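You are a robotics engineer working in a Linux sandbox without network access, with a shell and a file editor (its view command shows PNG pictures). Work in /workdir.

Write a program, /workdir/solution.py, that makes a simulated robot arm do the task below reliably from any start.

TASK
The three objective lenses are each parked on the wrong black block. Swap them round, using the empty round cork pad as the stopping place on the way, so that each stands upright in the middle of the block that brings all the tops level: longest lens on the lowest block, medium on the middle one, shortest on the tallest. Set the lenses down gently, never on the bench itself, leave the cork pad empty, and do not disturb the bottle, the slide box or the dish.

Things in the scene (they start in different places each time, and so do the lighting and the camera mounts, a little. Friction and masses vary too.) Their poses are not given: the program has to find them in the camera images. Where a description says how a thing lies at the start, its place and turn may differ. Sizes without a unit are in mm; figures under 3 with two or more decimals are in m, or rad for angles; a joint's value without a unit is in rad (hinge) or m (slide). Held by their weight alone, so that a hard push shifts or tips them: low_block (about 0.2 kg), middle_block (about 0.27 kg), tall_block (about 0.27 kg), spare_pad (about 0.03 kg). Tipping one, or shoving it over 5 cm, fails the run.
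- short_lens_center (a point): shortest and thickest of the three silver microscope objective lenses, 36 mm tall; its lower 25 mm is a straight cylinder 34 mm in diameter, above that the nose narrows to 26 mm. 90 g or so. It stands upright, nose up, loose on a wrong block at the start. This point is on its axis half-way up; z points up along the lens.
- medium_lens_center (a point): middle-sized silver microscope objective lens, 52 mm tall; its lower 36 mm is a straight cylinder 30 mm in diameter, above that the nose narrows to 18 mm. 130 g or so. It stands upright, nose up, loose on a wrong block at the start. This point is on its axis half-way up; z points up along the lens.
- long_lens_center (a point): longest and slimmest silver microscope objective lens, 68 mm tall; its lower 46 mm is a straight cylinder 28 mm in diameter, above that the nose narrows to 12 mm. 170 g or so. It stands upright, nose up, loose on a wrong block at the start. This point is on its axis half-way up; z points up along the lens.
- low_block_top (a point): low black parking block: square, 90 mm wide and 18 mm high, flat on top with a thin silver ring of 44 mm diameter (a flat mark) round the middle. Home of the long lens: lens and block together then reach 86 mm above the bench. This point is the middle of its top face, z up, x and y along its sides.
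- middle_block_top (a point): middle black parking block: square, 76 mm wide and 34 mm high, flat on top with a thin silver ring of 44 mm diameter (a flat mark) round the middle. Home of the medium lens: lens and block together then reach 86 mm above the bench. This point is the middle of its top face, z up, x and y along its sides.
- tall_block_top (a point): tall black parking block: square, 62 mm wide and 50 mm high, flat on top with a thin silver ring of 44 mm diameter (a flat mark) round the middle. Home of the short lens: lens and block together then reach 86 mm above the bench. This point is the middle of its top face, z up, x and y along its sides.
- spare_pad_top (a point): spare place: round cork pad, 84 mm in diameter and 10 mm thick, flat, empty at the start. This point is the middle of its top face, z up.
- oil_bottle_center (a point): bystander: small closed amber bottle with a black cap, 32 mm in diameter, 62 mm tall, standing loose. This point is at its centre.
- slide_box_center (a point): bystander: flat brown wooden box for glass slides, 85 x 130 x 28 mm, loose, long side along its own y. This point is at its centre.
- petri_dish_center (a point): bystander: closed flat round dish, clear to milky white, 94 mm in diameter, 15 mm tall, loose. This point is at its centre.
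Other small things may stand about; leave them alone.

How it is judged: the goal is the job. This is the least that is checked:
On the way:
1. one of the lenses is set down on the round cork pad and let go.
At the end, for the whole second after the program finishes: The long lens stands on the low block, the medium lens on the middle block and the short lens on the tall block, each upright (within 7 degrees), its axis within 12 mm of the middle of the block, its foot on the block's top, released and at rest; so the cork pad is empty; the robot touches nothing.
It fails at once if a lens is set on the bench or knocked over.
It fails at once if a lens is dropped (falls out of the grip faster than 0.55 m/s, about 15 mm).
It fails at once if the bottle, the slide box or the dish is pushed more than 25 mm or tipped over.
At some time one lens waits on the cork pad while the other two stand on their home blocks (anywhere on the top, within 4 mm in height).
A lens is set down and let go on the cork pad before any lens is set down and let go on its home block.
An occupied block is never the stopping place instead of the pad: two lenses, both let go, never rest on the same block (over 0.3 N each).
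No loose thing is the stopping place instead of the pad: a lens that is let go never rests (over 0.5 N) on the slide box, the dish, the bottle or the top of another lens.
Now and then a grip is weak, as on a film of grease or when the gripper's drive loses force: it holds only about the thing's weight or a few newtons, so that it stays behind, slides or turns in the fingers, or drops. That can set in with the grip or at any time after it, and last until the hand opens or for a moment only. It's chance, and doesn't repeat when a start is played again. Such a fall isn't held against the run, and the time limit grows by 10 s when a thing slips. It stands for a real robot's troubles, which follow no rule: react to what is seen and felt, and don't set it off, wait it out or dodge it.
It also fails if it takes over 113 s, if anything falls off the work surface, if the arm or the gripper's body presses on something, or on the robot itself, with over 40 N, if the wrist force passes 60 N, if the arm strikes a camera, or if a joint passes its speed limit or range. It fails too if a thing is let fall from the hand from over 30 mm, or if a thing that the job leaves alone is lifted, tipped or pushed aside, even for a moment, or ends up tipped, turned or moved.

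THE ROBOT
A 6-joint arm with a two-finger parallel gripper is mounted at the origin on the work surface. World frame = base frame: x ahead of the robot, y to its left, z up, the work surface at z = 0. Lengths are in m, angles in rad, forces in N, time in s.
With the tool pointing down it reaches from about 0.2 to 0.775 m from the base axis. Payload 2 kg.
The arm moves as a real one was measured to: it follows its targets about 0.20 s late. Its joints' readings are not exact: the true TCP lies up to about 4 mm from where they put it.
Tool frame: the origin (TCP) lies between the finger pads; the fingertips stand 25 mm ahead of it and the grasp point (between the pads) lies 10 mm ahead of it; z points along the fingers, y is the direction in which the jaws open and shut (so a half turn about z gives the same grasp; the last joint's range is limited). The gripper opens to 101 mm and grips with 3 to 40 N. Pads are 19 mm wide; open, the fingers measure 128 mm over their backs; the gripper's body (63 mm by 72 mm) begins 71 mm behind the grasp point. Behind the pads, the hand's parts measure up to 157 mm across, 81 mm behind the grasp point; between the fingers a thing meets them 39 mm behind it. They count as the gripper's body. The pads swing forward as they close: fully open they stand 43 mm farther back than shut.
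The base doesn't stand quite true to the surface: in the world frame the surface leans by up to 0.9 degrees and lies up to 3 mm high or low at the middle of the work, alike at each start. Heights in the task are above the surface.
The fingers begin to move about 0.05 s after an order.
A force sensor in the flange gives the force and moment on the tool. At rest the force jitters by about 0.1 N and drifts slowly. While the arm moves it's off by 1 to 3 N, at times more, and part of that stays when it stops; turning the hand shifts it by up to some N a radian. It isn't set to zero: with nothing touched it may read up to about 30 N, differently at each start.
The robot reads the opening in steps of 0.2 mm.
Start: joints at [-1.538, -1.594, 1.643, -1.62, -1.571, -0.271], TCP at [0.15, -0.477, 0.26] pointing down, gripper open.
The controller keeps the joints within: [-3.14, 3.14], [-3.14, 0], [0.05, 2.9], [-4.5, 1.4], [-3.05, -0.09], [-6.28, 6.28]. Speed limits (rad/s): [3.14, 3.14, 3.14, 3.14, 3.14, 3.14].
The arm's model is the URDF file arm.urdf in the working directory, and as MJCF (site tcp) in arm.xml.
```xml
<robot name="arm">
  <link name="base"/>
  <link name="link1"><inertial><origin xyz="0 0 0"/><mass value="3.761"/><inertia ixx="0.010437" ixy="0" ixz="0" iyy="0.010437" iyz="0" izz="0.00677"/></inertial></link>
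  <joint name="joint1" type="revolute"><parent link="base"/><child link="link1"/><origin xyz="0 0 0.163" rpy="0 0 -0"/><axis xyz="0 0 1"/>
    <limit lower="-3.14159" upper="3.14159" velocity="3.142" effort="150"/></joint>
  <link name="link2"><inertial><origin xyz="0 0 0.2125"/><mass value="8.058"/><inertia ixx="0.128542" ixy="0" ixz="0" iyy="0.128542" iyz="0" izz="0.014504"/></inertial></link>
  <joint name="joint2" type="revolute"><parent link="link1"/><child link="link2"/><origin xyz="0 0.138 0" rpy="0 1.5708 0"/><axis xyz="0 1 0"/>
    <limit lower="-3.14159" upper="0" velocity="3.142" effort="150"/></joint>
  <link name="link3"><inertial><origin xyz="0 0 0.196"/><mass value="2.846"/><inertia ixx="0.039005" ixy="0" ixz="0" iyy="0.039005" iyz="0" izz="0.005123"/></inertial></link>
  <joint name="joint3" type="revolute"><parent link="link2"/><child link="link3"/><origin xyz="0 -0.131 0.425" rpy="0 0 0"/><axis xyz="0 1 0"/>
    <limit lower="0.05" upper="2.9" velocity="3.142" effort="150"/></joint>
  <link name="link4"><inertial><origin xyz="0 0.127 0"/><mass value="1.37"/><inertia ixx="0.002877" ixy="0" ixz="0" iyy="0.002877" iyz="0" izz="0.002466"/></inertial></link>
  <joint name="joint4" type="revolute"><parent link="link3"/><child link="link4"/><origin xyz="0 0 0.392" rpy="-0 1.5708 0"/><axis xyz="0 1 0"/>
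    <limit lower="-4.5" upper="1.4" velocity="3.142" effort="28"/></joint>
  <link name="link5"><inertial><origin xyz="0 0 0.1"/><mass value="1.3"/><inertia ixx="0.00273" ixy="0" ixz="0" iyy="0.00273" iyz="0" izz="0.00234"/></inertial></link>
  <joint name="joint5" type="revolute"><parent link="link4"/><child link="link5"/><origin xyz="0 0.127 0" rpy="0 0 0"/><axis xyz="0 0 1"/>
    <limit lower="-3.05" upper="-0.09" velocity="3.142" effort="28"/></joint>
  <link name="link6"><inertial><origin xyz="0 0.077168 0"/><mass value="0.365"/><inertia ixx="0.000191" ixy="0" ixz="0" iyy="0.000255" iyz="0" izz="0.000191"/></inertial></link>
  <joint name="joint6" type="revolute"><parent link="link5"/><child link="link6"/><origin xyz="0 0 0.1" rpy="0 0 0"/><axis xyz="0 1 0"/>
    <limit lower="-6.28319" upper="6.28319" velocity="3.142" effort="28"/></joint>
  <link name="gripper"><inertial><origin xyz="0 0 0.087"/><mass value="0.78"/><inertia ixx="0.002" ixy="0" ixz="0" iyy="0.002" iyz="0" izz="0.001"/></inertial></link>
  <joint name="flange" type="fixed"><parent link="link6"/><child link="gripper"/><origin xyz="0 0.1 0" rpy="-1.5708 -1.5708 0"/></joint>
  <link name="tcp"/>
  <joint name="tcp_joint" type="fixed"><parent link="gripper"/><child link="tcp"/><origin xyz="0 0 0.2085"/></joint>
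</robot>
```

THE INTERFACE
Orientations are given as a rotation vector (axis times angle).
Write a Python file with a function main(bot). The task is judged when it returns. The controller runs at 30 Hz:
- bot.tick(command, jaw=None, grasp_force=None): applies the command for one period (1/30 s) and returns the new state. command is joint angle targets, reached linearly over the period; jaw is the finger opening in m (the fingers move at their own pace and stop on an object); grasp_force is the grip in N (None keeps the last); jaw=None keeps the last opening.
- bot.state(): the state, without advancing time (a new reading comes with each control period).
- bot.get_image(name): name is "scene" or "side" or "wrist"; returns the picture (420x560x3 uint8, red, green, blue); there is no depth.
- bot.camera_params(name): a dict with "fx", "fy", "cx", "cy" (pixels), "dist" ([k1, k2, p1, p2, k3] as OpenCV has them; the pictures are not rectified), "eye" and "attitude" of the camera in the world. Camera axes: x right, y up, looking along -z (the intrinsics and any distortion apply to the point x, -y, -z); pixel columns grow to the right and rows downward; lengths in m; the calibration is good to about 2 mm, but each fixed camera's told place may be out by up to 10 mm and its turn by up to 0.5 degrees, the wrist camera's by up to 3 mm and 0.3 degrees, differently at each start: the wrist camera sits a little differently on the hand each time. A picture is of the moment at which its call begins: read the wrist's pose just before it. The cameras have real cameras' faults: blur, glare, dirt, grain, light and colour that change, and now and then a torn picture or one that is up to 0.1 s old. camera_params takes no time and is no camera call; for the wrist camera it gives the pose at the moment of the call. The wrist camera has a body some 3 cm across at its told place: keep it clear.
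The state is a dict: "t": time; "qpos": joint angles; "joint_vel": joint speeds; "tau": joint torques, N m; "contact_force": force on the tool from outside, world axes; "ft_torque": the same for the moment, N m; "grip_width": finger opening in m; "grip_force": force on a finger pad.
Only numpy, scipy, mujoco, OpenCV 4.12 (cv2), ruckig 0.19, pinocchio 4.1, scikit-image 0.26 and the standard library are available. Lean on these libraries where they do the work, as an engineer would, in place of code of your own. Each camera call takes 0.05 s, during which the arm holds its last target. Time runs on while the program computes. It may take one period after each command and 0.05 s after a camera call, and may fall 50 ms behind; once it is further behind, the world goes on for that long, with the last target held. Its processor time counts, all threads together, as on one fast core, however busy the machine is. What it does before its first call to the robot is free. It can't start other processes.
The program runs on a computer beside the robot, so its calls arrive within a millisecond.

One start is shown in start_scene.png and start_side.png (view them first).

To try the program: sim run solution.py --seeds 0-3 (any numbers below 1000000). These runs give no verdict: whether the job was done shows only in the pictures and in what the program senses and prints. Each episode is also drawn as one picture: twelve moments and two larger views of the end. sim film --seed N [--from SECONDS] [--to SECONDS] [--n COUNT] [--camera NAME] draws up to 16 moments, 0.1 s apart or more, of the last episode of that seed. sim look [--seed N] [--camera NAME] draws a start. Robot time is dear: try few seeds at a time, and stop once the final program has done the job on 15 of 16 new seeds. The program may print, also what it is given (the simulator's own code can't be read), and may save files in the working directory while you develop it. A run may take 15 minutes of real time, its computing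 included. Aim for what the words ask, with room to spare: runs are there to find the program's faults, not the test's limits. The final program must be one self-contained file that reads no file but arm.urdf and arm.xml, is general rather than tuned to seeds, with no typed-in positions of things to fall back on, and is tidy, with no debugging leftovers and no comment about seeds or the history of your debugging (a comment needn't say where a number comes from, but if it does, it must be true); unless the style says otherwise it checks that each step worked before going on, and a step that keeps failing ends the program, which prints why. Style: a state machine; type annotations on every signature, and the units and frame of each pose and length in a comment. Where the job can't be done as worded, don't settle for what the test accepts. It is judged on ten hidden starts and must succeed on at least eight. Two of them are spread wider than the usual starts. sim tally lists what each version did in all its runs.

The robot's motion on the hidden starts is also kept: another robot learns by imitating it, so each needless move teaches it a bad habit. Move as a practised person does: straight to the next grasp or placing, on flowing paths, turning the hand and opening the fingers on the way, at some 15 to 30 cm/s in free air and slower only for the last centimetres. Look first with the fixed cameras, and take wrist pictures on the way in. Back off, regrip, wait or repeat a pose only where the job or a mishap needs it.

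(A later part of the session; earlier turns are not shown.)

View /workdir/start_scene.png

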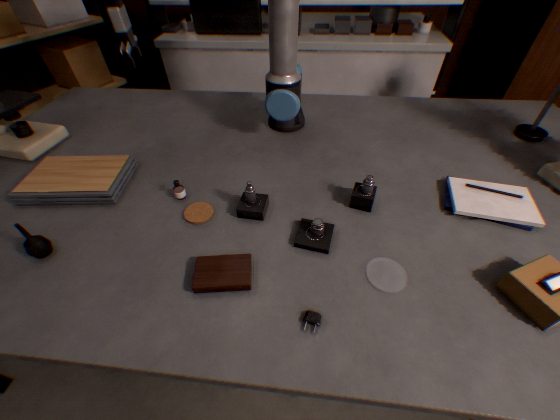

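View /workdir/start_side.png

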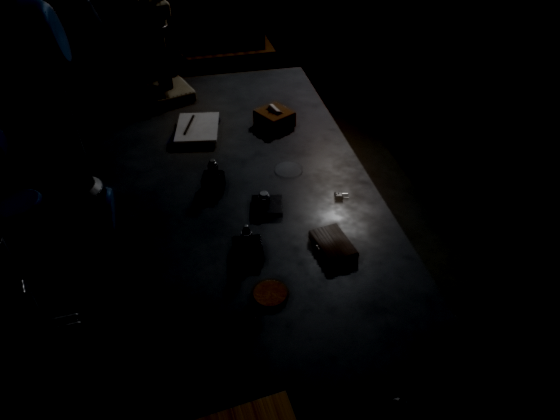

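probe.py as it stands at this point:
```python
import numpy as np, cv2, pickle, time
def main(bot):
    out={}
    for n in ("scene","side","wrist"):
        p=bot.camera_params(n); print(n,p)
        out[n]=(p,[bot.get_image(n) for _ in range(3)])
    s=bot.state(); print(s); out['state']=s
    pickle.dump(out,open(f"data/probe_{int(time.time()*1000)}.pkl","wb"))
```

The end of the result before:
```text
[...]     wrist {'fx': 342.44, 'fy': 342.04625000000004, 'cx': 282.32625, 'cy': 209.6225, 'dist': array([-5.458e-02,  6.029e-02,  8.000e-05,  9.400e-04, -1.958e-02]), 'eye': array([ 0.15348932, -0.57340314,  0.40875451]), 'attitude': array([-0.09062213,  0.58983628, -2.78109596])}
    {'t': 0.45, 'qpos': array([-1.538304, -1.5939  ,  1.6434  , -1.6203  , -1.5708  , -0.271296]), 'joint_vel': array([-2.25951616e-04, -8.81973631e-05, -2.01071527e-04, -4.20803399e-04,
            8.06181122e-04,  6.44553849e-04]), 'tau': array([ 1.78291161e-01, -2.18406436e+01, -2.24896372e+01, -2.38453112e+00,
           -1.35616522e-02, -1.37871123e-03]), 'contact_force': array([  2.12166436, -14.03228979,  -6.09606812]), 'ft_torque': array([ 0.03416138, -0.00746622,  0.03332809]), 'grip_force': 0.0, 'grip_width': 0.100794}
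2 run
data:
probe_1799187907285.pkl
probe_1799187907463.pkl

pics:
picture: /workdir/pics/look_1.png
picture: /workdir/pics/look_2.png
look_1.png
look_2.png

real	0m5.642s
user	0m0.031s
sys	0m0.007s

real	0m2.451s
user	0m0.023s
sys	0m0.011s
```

```bash
cd /workdir; cat > v.py <<'E'
import pickle,glob,cv2,numpy as np
rows=[]
for f in sorted(glob.glob('data/probe*')):
    d=pickle.load(open(f,'rb'))
    rows.append(np.hstack([d[n][1][0] for n in ("scene","side","wrist")]))
cv2.imwrite('pics/t.png',np.vstack(rows)[...,::-1])
E
python v.py; python -c "
import cv2;print(cv2.imread('pics/look_1.png').shape,cv2.imread('pics/look_2.png').shape)"
```

View /workdir/pics/t.png

View /workdir/pics/look_1.png

```text
(420, 560, 3) (420, 560, 3)
```

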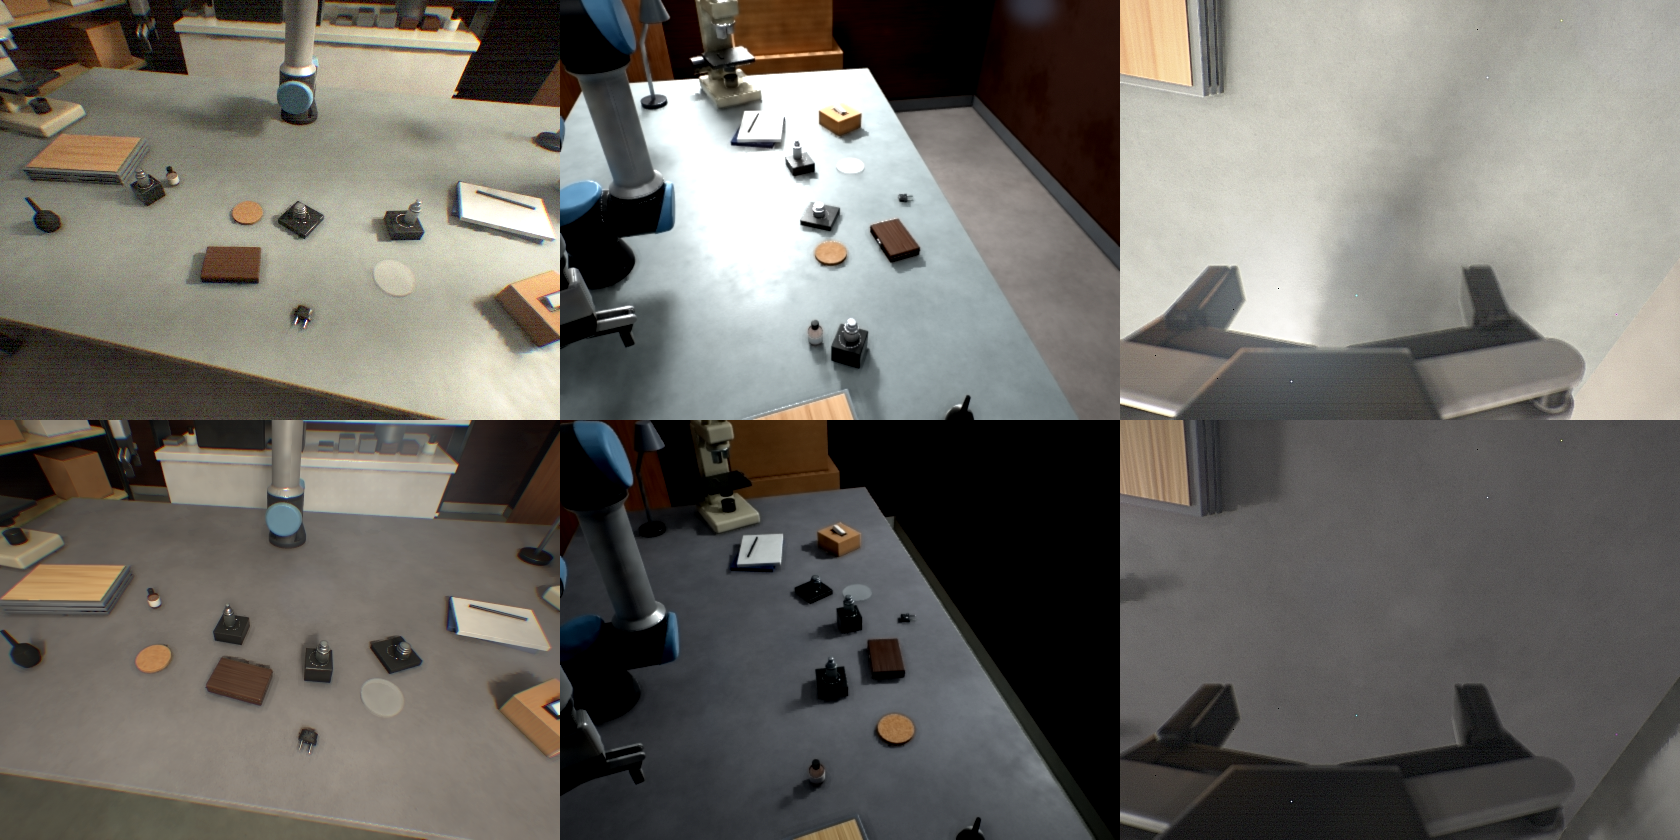

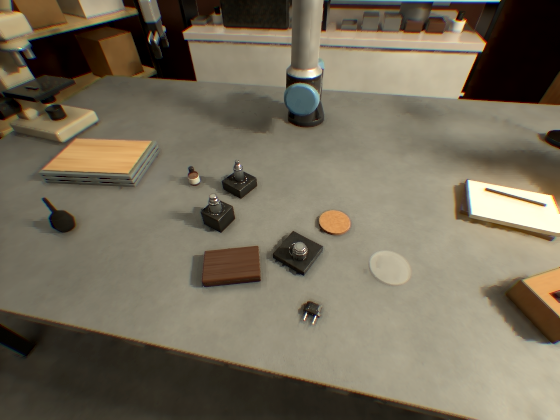

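```bash
cd /workdir; for s in $(seq 3 18); do sim look --seed $s >/dev/null; done; ls pics; python - <<'E'
import cv2,numpy as np
im=[cv2.imread(f'pics/look_{i}.png')[90:370] for i in range(3,19)]
cv2.imwrite('pics/t.png',np.vstack([np.hstack(im[i:i+3]) for i in range(0,15,3)]))
E
```

View /workdir/pics/t.png

```text
look_1.png
look_10.png
look_11.png
look_12.png
look_13.png
look_14.png
look_15.png
look_16.png
look_17.png
look_18.png
look_2.png
look_3.png
look_4.png
look_5.png
look_6.png
look_7.png
look_8.png
look_9.png
t.png
```

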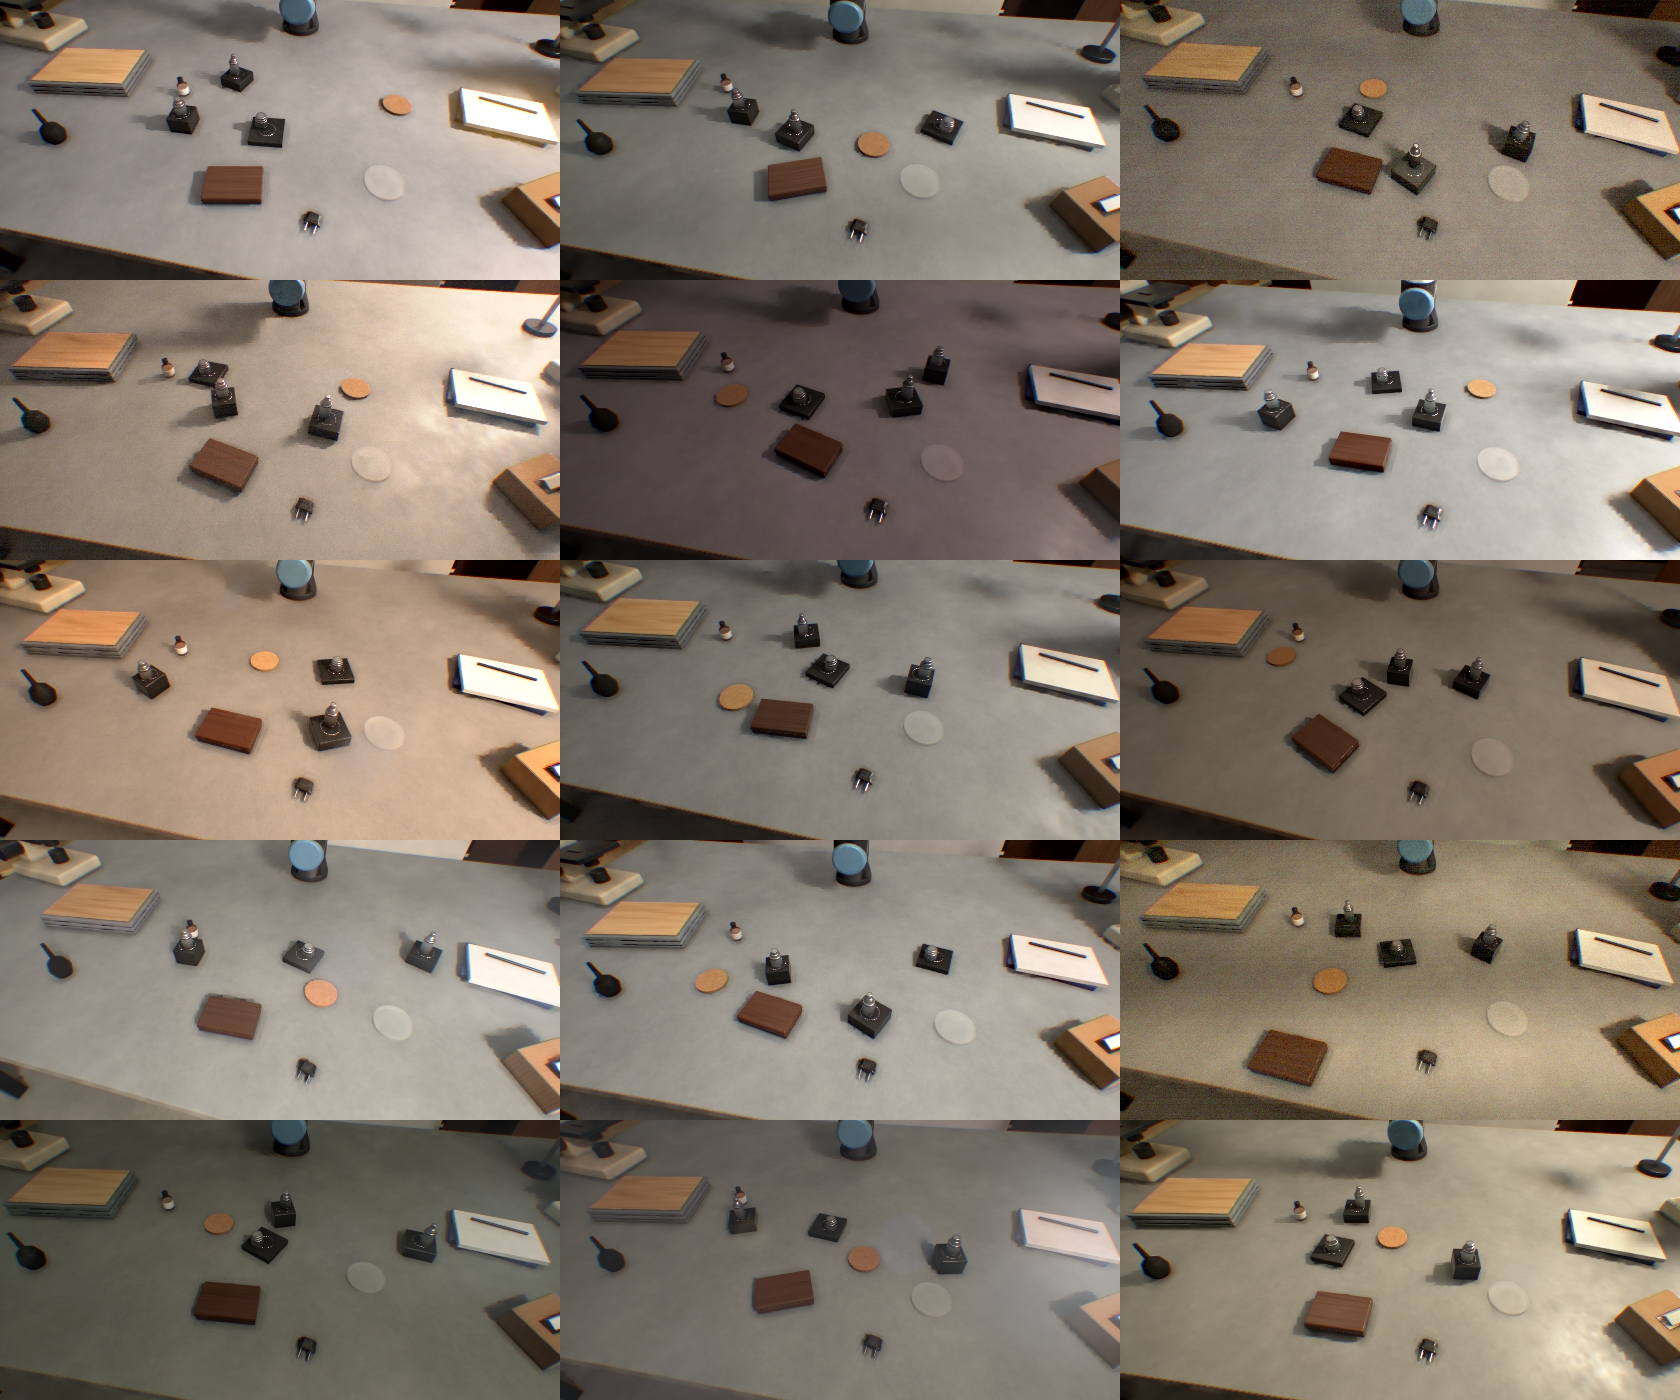

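```bash
cd /workdir; sed -i 's/; print(n,p)//; s/ print(s);//; s/range(3)/range(2)/' probe.py; i=0; for f in data/probe_*; do mv $f data/s$i.pkl; i=$((i+1)); done; for s in $(seq 2 21); do sim run probe.py --seeds $s >/dev/null; mv data/probe_* data/s$s.pkl; done; ls data; python - <<'E'
import pickle,cv2,numpy as np
im=[pickle.load(open(f'data/s{i}.pkl','rb'))['side'][1][0][100:420,100:460,::-1] for i in range(2,22)]
cv2.imwrite('pics/t.png',np.vstack([np.hstack(im[i:i+5]) for i in range(0,20,5)]))
im=[cv2.resize(pickle.load(open(f'data/s{i}.pkl','rb'))['wrist'][1][0][:,:,::-1],None,fx=.6,fy=.6) for i in range(2,22)]
cv2.imwrite('pics/t2.png',np.vstack([np.hstack(im[i:i+5]) for i in range(0,20,5)]))
E
```

View /workdir/pics/t.png

View /workdir/pics/t2.png

```text
s0.pkl
s1.pkl
s10.pkl
s11.pkl
s12.pkl
s13.pkl
s14.pkl
s15.pkl
s16.pkl
s17.pkl
s18.pkl
s19.pkl
s2.pkl
s20.pkl
s21.pkl
s3.pkl
s4.pkl
s5.pkl
s6.pkl
s7.pkl
s8.pkl
s9.pkl
```

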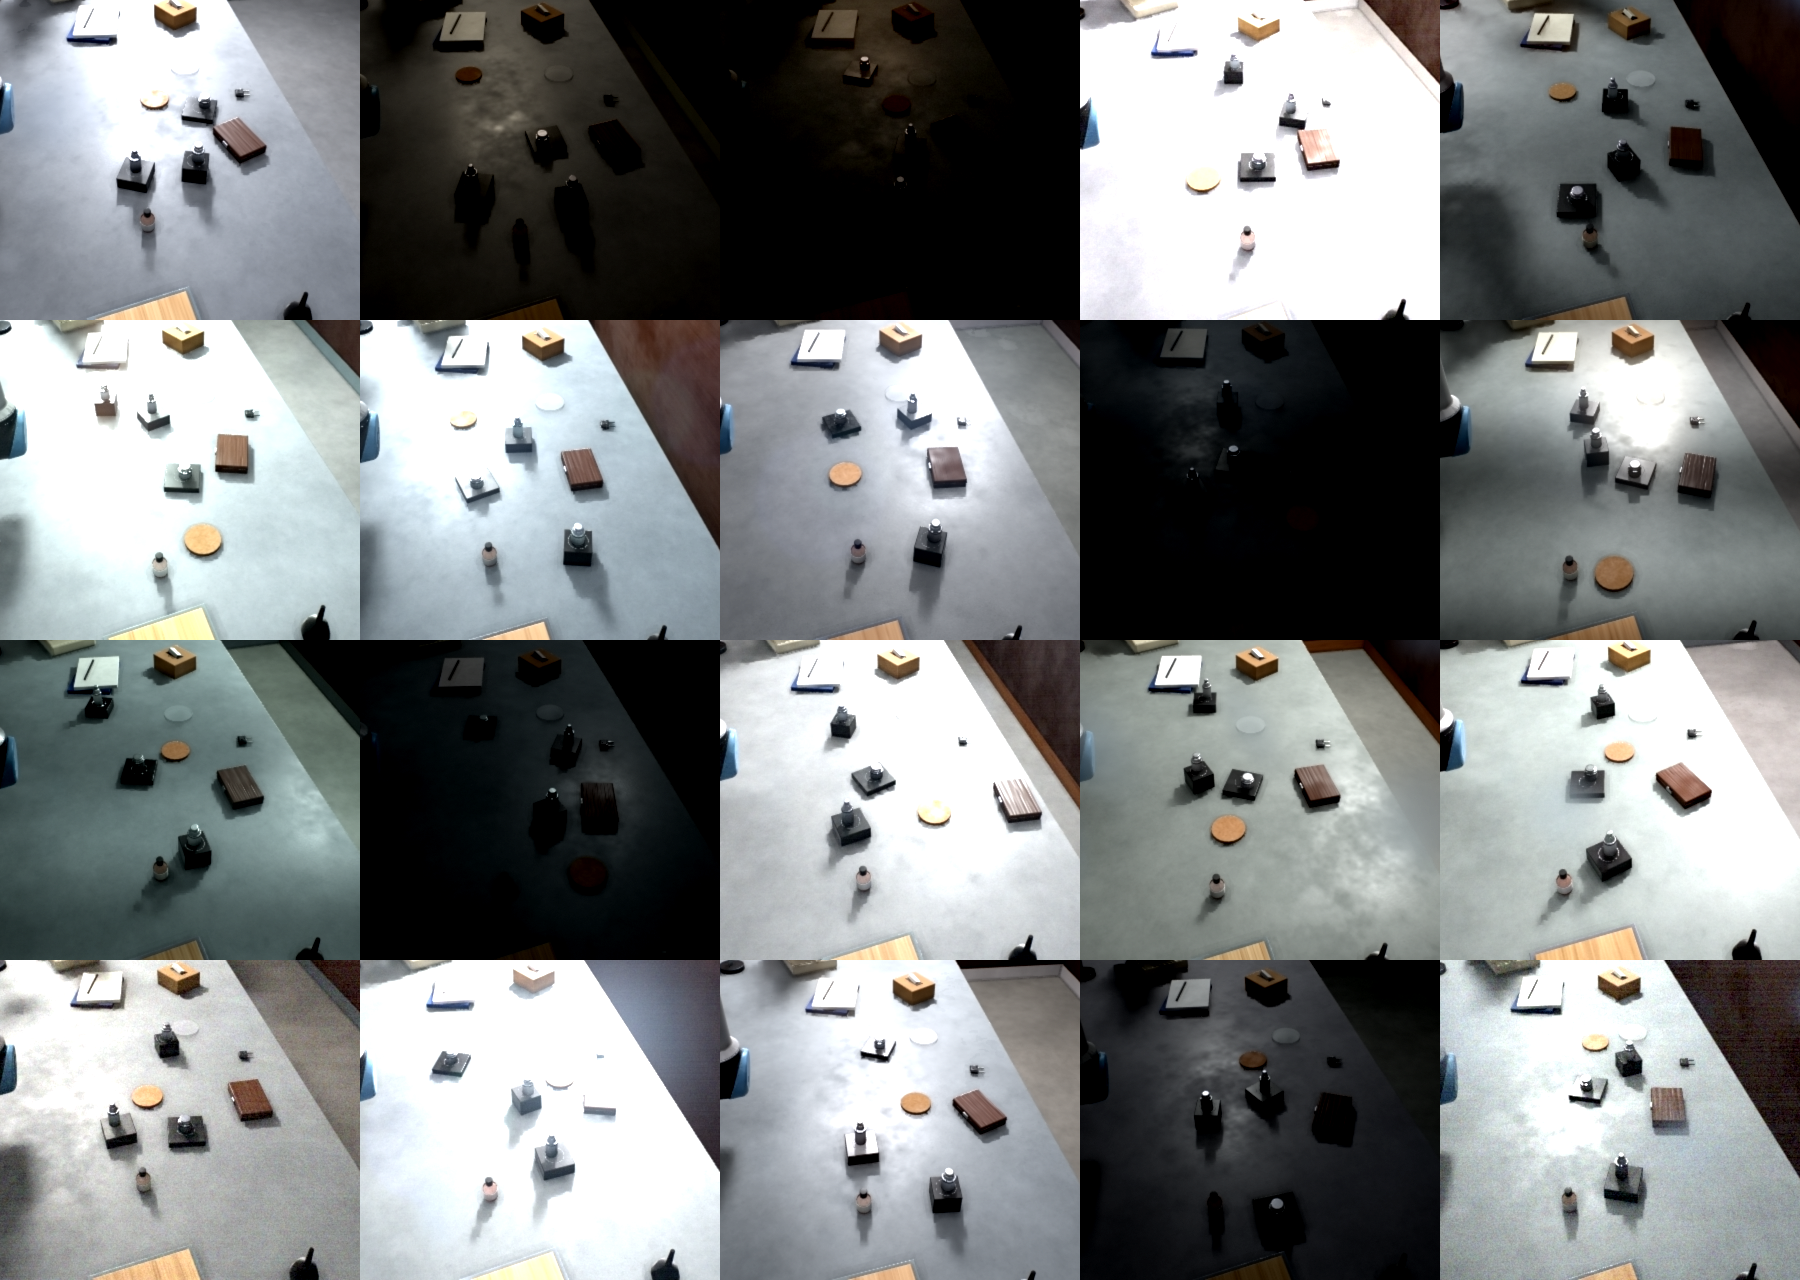

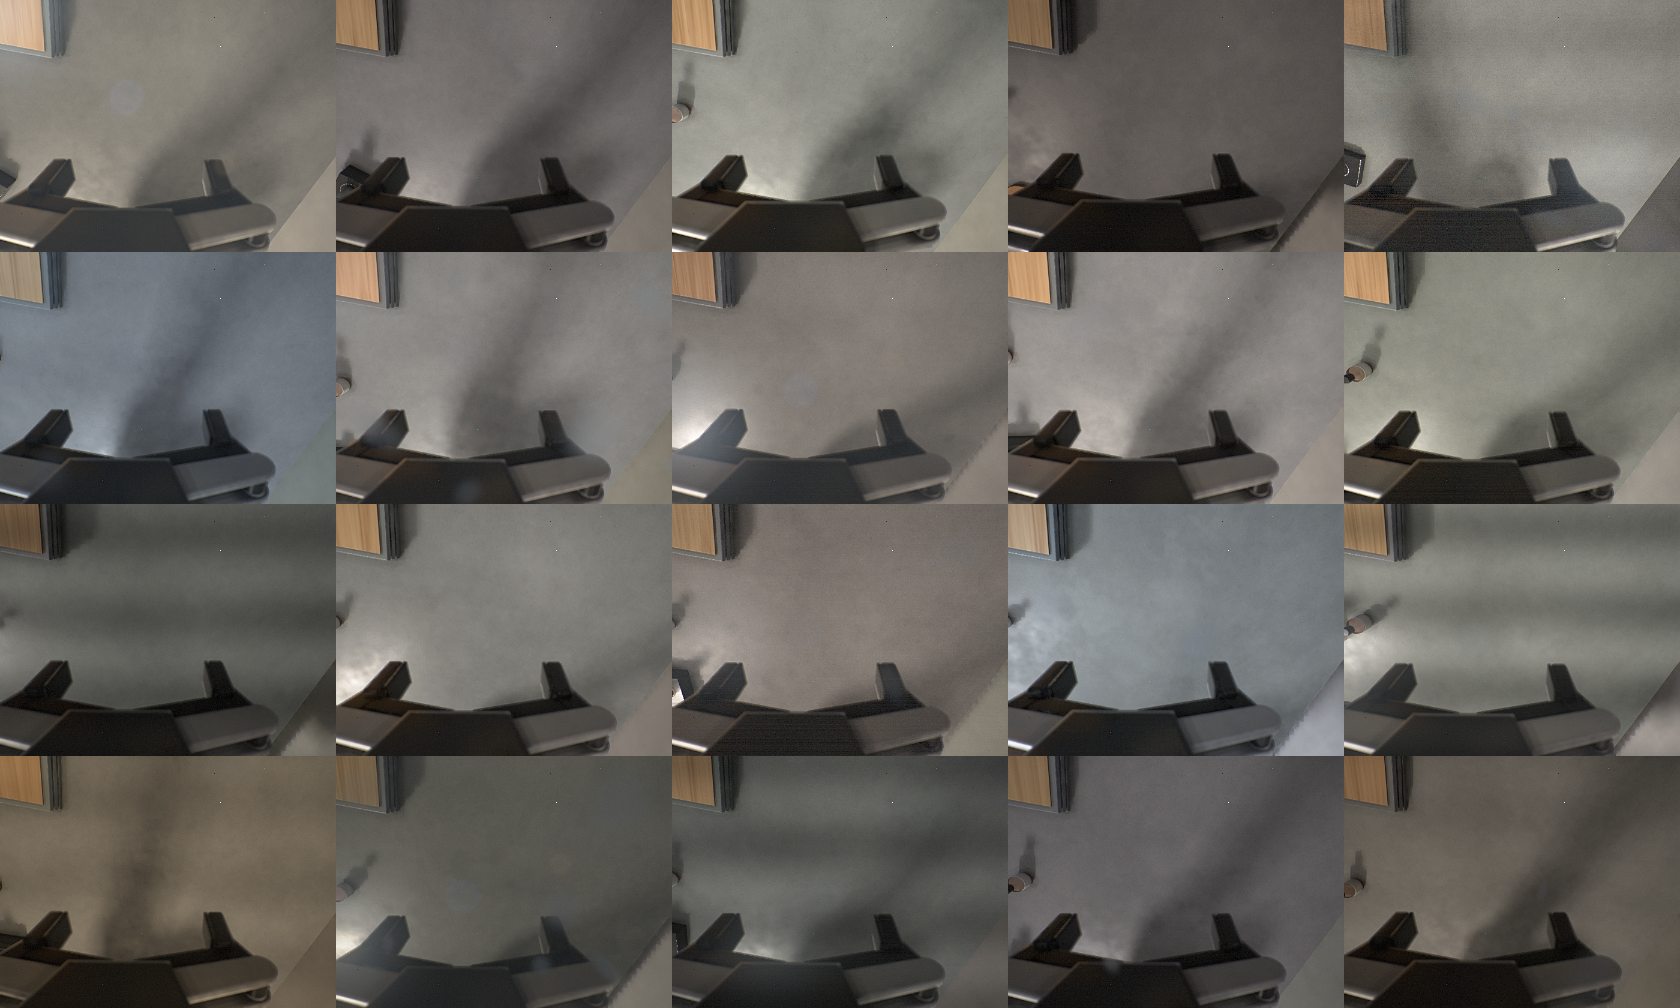

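```bash
cd /workdir; python - <<'E'
import pickle,cv2,numpy as np,mujoco
from scipy.spatial.transform import Rotation as R
np.set_printoptions(precision=4,suppress=True)
im=[cv2.resize(pickle.load(open(f'data/s{i}.pkl','rb'))['scene'][1][0][140:290,130:440,::-1],None,fx=3,fy=3,interpolation=cv2.INTER_CUBIC) for i in (0,6,12,16,18,19,20,21)]
cv2.imwrite('pics/t.png',np.vstack([np.hstack(im[i:i+2]) for i in range(0,8,2)]))
d=pickle.load(open('data/s0.pkl','rb'))
m=mujoco.MjModel.from_xml_path('arm.xml');D=mujoco.MjData(m);D.qpos[:]=d['state']['qpos'];mujoco.mj_kinematics(m,D)
p=D.site_xpos[0];M=D.site_xmat[0].reshape(3,3);print(p,M)
c=d['wrist'][0];print(M.T@(c['eye']-p),M.T@R.from_rotvec(c['attitude']).as_matrix())
E
```

View /workdir/pics/t.png

```text
[ 0.1496 -0.4771  0.26  ] [[ 0.2991 -0.9542 -0.    ]
 [-0.9542 -0.2991  0.    ]
 [-0.      0.     -1.    ]]
[ 0.0931  0.0251 -0.1488] [[ 0.0001  0.9139  0.4059]
 [ 1.     -0.     -0.0002]
 [-0.0002  0.4059 -0.9139]]
```

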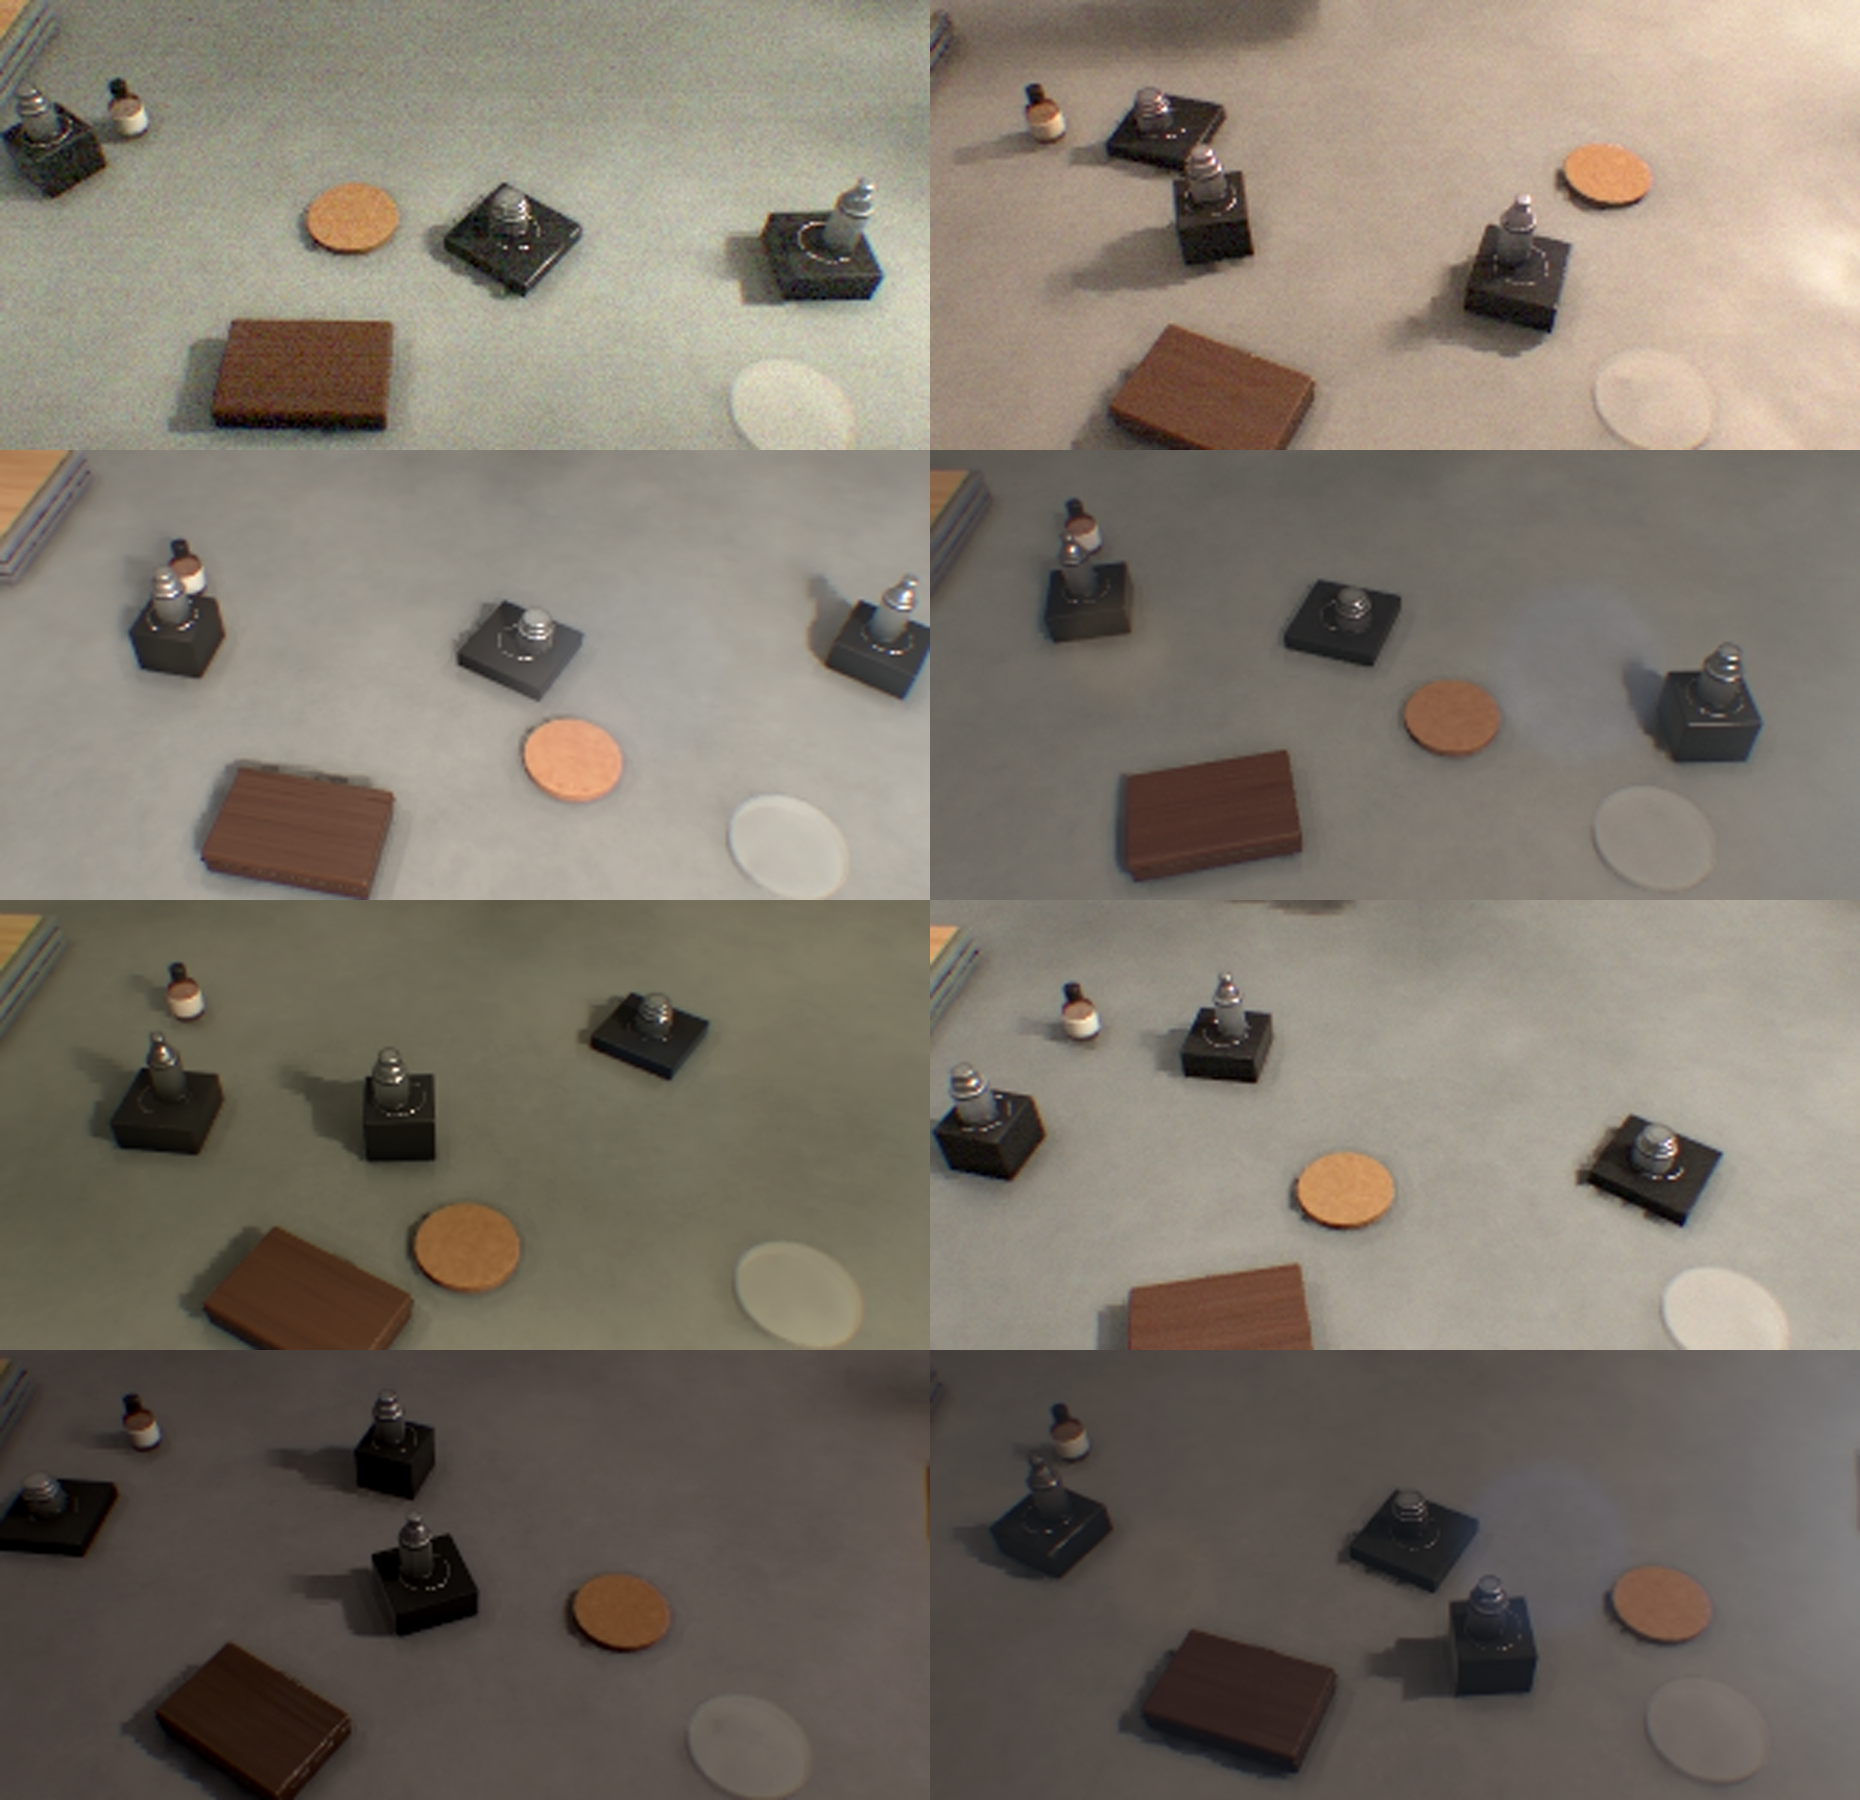

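```bash
cd /workdir; cat > vis.py <<'E'
from __future__ import annotations
import itertools
from dataclasses import dataclass, field
import cv2, numpy as np
from scipy.spatial.transform import Rotation
from skimage.feature import peak_local_max
cv2.setNumThreads(1)
Array=np.ndarray
BL={'low':(.090,.018),'middle':(.076,.034),'tall':(.062,.050)}
LE={'short':(.036,.025,.017,.013),'medium':(.052,.036,.015,.009),'long':(.068,.046,.014,.006)}
_maps={}
class View:
    def __init__(s,p,img,blur=0.8):
        s.K=np.array([[p['fx'],0,p['cx']],[0,p['fy'],p['cy']],[0,0,1]])
        key=(p['fx'],)
        if key not in _maps:_maps[key]=cv2.initUndistortRectifyMap(s.K,np.asarray(p['dist']),None,s.K,img.shape[1::-1],cv2.CV_16SC2)
        s.rgb=cv2.remap(img,*_maps[key],cv2.INTER_LINEAR,borderMode=cv2.BORDER_REPLICATE)
        s.eye=np.array(p['eye']); s.R=Rotation.from_rotvec(p['attitude']).as_matrix()*[1,-1,-1]
        s.P=s.R@s.K.T
        s.gray=cv2.GaussianBlur(cv2.cvtColor(s.rgb,cv2.COLOR_RGB2GRAY).astype(np.float32),(0,0),blur)
        s.level=float(np.median(s.gray[::8,::8]))
        tone=np.log(s.gray+0.3*s.level+1)
        s.grad=cv2.merge([cv2.Sobel(tone,-1,1,0,scale=1/8),cv2.Sobel(tone,-1,0,1,scale=1/8)])
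    def project(s,X):
        h=(X-s.eye)@s.P; return h[...,:2]/h[...,2:]
    def on_plane(s,uv,z):
        uv=np.asarray(uv,float)
        d=np.concatenate([uv,np.ones_like(uv[...,:1])],-1)@np.linalg.inv(s.P)
        return s.eye+d*((z-s.eye[2])/d[...,2:])
    def slopes(s,pts,out,shifts):
        n=s.project(pts+1e-4*out)-s.project(pts); n/=np.linalg.norm(n,axis=1,keepdims=True)
        h=((pts-s.eye)@s.P).astype(np.float32)[None]+(shifts@s.P).astype(np.float32)[:,None]
        g=cv2.remap(s.grad,h[...,0]/h[...,2],h[...,1]/h[...,2],cv2.INTER_LINEAR)
        n=n.astype(np.float32)
        return g[...,0]*n[:,0]+g[...,1]*n[:,1]
def sample(img,uv):
    return cv2.remap(img,uv.astype(np.float32).reshape(1,-1,2),None,cv2.INTER_LINEAR)[0]
def grid(r,st):
    a=np.arange(-round(r/st),round(r/st)+1)*st
    return np.stack(np.meshgrid(a,a,[0.]),-1).reshape(-1,3)
def outline(v,corners,n=60):
    uv=v.project(corners)
    idx=cv2.convexHull(uv.astype(np.float32),returnPoints=False)[:,0]; idx=np.append(idx,idx[0])
    arc=np.r_[0,np.cumsum(np.linalg.norm(np.diff(uv[idx],axis=0),axis=1))]
    at=(np.arange(n)+.5)*arc[-1]/n; k=np.searchsorted(arc,at)-1
    a,b=corners[idx[k]],corners[idx[k+1]]
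    pts=a+(b-a)*((at-arc[k])/(arc[k+1]-arc[k]))[:,None]
    t=uv[idx[k+1]]-uv[idx[k]]; t/=np.linalg.norm(t,axis=1,keepdims=True)
    return pts,np.c_[t[:,1],-t[:,0],np.zeros(n)]@v.R.T
def box(c,yaw,w,h):
    a=yaw+np.pi/4+np.arange(8)*np.pi/2
    return c+np.c_[w/2**.5*np.cos(a),w/2**.5*np.sin(a),np.repeat([0,h],4)]
def fit_block(v,c,w,h):
    best=(-9,c,0)
    for yaws,sh in((np.arange(0,90,10),grid(.018,.003)),(np.arange(-6,7,3),grid(.003,.001))):
        _,c,y0=best; best=(-9,c,0)
        for y in y0+np.radians(yaws):
            sc=np.tanh(v.slopes(*outline(v,box(c,y,w,h)),sh)/.25).mean(1); k=sc.argmax()
            if sc[k]>best[0]:best=(sc[k],c+sh[k],y)
    return best
def survey(v):
    rgb=cv2.GaussianBlur(v.rgb,(0,0),1.2)
    bg=cv2.resize(cv2.medianBlur(np.ascontiguousarray(rgb[::4,::4]),25),rgb.shape[1::-1])
    rel=np.log((rgb+np.float32(8))/(bg+np.float32(8)))
    warm=rel[...,0]-rel[...,2]; lum=rel.mean(2)
    dark=(lum<-.3).astype(np.uint8)
    dark=cv2.morphologyEx(dark,cv2.MORPH_CLOSE,np.ones((5,5)))
    dens=cv2.GaussianBlur(dark.astype(np.float32),(0,0),7)
    C=[]
    for r,c in peak_local_max(dens,min_distance=8,threshold_abs=.45):
        p=v.on_plane([c,r],.02)*[1,1,0]
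        if not(p[0]>.1 and .2<np.hypot(*p[:2])<.8):continue
        C.append((p,warm[r-4:r+5,c-4:c+5].mean(),[fit_block(v,p,*BL[b]) for b in BL]))
    return C,warm,lum
E
cat > t1.py <<'E'
from vis import *
import pickle,time
np.set_printoptions(precision=3,suppress=True)
for i in range(22):
    d=pickle.load(open(f'data/s{i}.pkl','rb'));p,im=d['scene']
    t=time.time();v=View(p,im[0]);C,w,l=survey(v);print(i,round(time.time()-t,2))
    for p,wm,f in C: print('   ',p[:2],round(float(wm),2),np.array([x[0] for x in f]))
E
python t1.py
```

```text
0 0.1
    [ 0.743 -0.043] 0.6 [0.482 0.442 0.289]
    [0.537 0.352] 0.06 [0.487 0.615 0.471]
    [0.577 0.087] -0.0 [0.608 0.535 0.488]
    [ 0.545 -0.366] -0.08 [0.335 0.427 0.546]
    [0.451 0.504] -0.22 [0.154 0.158 0.219]
    [ 0.527 -0.546] -0.24 [0.204 0.192 0.157]
1 0.1
    [ 0.724 -0.022] 0.44 [0.26  0.187 0.132]
    [0.661 0.144] 0.01 [0.307 0.375 0.469]
    [0.599 0.321] 0.03 [0.589 0.532 0.475]
    [ 0.568 -0.081] -0.02 [0.43  0.556 0.461]
    [ 0.495 -0.458] -0.11 [0.114 0.132 0.116]
    [0.455 0.499] -0.45 [0.145 0.148 0.14 ]
2 0.1
    [ 0.772 -0.065] 0.52 [0.362 0.355 0.309]
    [ 0.626 -0.144] 0.13 [0.368 0.409 0.554]
    [0.708 0.07 ] 0.11 [0.557 0.525 0.432]
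    [0.217 0.767] 0.08 [0.072 0.095 0.103]
    [ 0.484 -0.125] 0.1 [0.534 0.607 0.523]
    [0.46  0.501] 0.27 [0.163 0.177 0.241]
    [ 0.553 -0.559] -0.08 [0.155 0.158 0.165]
3 0.08
    [ 0.79  -0.055] 0.59 [0.371 0.369 0.272]
    [ 0.618 -0.01 ] 0.1 [0.644 0.523 0.467]
    [ 0.615 -0.243] 0.15 [0.435 0.462 0.612]
    [ 0.415 -0.151] 0.1 [0.58  0.672 0.538]
    [0.465 0.494] 0.41 [0.168 0.197 0.237]
    [ 0.542 -0.532] -0.05 [0.188 0.187 0.16 ]
4 0.08
    [ 0.741 -0.037] 0.57 [0.387 0.364 0.319]
    [ 0.597 -0.068] 0.09 [0.529 0.656 0.541]
    [0.507 0.319] -0.03 [0.714 0.569 0.449]
    [ 0.533 -0.245] 0.09 [0.475 0.511 0.67 ]
    [0.444 0.503] -0.12 [0.199 0.243 0.257]
    [ 0.531 -0.543] -0.2 [0.19  0.188 0.167]
5 0.07
    [ 0.741 -0.058] 0.67 [0.457 0.413 0.245]
    [0.714 0.08 ] 0.02 [0.36  0.501 0.357]
    [0.574 0.32 ] 0.19 [0.478 0.54  0.627]
    [ 0.585 -0.08 ] 0.11 [0.717 0.622 0.463]
    [0.44 0.5 ] -0.39 [0.213 0.179 0.204]
6 0.11
    [ 0.781 -0.051] 0.43 [0.302 0.151 0.147]
    [0.624 0.162] -0.01 [0.275 0.57  0.445]
    [ 0.592 -0.107] 0.07 [0.374 0.414 0.593]
    [ 0.192 -0.174] 0.0 [0.042 0.031 0.023]
    [ 0.489 -0.182] -0.0 [0.44  0.504 0.385]
    [ 0.549 -0.554] -0.31 [0.239 0.221 0.193]
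    [0.502 0.509] -0.12 [0.171 0.248 0.206]
    [0.521 0.571] -0.11 [0.197 0.138 0.131]
7 0.1
    [ 0.727 -0.022] 0.77 [0.455 0.412 0.195]
    [0.537 0.178] 0.05 [0.552 0.642 0.52 ]
    [ 0.582 -0.077] 0.04 [0.777 0.708 0.605]
    [0.396 0.269] -0.01 [0.445 0.491 0.75 ]
    [0.458 0.505] -0.43 [0.244 0.243 0.294]
    [ 0.53  -0.527] -0.15 [0.234 0.243 0.218]
8 0.11
    [ 0.725 -0.046] 0.66 [0.454 0.417 0.342]
    [0.578 0.093] 0.08 [0.457 0.536 0.565]
    [ 0.645 -0.306] 0.13 [0.374 0.433 0.561]
    [ 0.112 -0.214] -0.04 [0.065 0.052 0.043]
    [ 0.459 -0.051] 0.05 [0.684 0.495 0.446]
    [0.477 0.491] -0.25 [0.195 0.197 0.239]
    [ 0.541 -0.527] -0.11 [0.244 0.238 0.206]
    [0.531 0.544] 0.09 [0.196 0.155 0.091]
9 0.08
    [ 0.729 -0.042] 0.72 [0.44  0.412 0.285]
    [0.689 0.172] 0.08 [0.4   0.496 0.395]
    [ 0.623 -0.3  ] 0.07 [0.382 0.458 0.558]
    [0.483 0.171] 0.08 [0.625 0.521 0.364]
    [0.44  0.502] -0.2 [0.226 0.232 0.234]
    [ 0.536 -0.511] -0.2 [0.131 0.139 0.157]
10 0.09
    [ 0.732 -0.061] 0.52 [0.454 0.425 0.334]
    [0.551 0.244] -0.08 [0.424 0.471 0.648]
    [0.561 0.003] 0.03 [0.681 0.625 0.527]
    [ 0.424 -0.101] 0.03 [0.569 0.715 0.552]
    [0.463 0.506] -0.24 [0.198 0.2   0.267]
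    [ 0.535 -0.526] -0.15 [0.2   0.2   0.173]
11 0.09
    [ 0.773 -0.089] 0.6 [0.379 0.293 0.241]
    [0.499 0.212] 0.14 [0.579 0.667 0.643]
    [ 0.621 -0.052] 0.14 [0.698 0.631 0.531]
    [0.508 0.011] 0.26 [0.516 0.526 0.673]
    [0.131 0.699] 0.02 [0.105 0.108 0.097]
    [0.445 0.491] -0.3 [0.227 0.25  0.281]
    [ 0.536 -0.546] -0.17 [0.16  0.166 0.164]
12 0.07
    [ 0.756 -0.049] 0.45 [0.31  0.283 0.132]
    [0.44 0.39] -0.07 [0.439 0.462 0.378]
    [ 0.586 -0.244] 0.09 [0.333 0.388 0.546]
    [0.526 0.062] -0.03 [0.444 0.381 0.264]
    [0.457 0.496] -0.22 [0.185 0.137 0.121]
13 0.09
    [ 0.735 -0.097] 0.58 [0.431 0.409 0.197]
    [0.706 0.128] 0.01 [0.429 0.589 0.489]
    [ 0.593 -0.134] 0.06 [0.437 0.485 0.622]
    [0.49  0.301] 0.05 [0.665 0.52  0.427]
    [0.448 0.503] -0.26 [0.131 0.154 0.2  ]
    [ 0.538 -0.549] -0.2 [0.146 0.151 0.156]
14 0.07
    [0.471 0.258] 0.05 [0.453 0.484 0.626]
    [0.553 0.021] 0.07 [0.638 0.502 0.391]
    [ 0.456 -0.15 ] 0.19 [0.607 0.624 0.542]
    [0.444 0.505] -0.2 [0.213 0.222 0.242]
15 0.09
    [ 0.764 -0.051] 0.69 [0.427 0.449 0.398]
    [0.512 0.398] -0.07 [0.509 0.474 0.363]
    [0.454 0.027] -0.0 [0.479 0.551 0.601]
    [0.577 0.017] 0.0 [0.679 0.636 0.556]
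    [ 0.542 -0.531] -0.26 [0.15  0.154 0.153]
    [0.457 0.5  ] -0.32 [0.102 0.104 0.14 ]
16 0.06
    [ 0.755 -0.079] 0.43 [0.336 0.339 0.321]
    [0.589 0.304] -0.04 [0.35  0.343 0.39 ]
    [ 0.524 -0.267] -0.01 [0.354 0.428 0.372]
    [ 0.525 -0.018] -0.09 [0.556 0.495 0.35 ]
17 0.1
    [ 0.796 -0.057] 0.41 [0.303 0.188 0.165]
    [ 0.14  -0.163] 0.01 [0.094 0.073 0.041]
    [0.617 0.211] -0.11 [0.371 0.422 0.526]
    [ 0.616 -0.133] 0.04 [0.637 0.577 0.463]
    [ 0.441 -0.11 ] 0.06 [0.505 0.619 0.55 ]
    [0.487 0.502] -0.31 [0.184 0.205 0.258]
    [0.173 0.564] 0.01 [0.098 0.093 0.08 ]
18 0.08
    [ 0.777 -0.028] 0.57 [0.346 0.341 0.226]
    [ 0.599 -0.228] 0.11 [0.484 0.58  0.511]
    [ 0.573 -0.027] 0.05 [0.453 0.493 0.619]
    [0.416 0.193] -0.15 [0.577 0.524 0.409]
    [0.457 0.501] -0.22 [0.209 0.158 0.176]
19 0.09
    [ 0.794 -0.061] 0.51 [0.368 0.354 0.297]
    [ 0.628 -0.307] 0.15 [0.444 0.465 0.613]
    [0.566 0.28 ] 0.0 [0.629 0.554 0.407]
    [ 0.462 -0.142] 0.06 [0.507 0.642 0.549]
    [ 0.534 -0.535] -0.05 [0.198 0.198 0.167]
    [0.456 0.503] -0.25 [0.188 0.199 0.248]
20 0.09
    [ 0.764 -0.091] 0.62 [0.464 0.319 0.25 ]
    [0.599 0.011] 0.21 [0.574 0.656 0.623]
    [ 0.433 -0.045] 0.01 [0.477 0.584 0.774]
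    [ 0.557 -0.345] 0.22 [0.728 0.617 0.497]
    [ 0.53  -0.524] -0.19 [0.248 0.247 0.246]
    [0.463 0.494] 0.18 [0.198 0.225 0.291]
21 0.07
    [ 0.726 -0.042] 0.24 [0.347 0.3   0.2  ]
    [0.651 0.141] -0.21 [0.344 0.385 0.467]
    [ 0.557 -0.273] -0.19 [0.433 0.513 0.41 ]
    [0.538 0.071] -0.2 [0.564 0.49  0.391]
    [ 0.534 -0.541] -0.31 [0.157 0.158 0.134]
```

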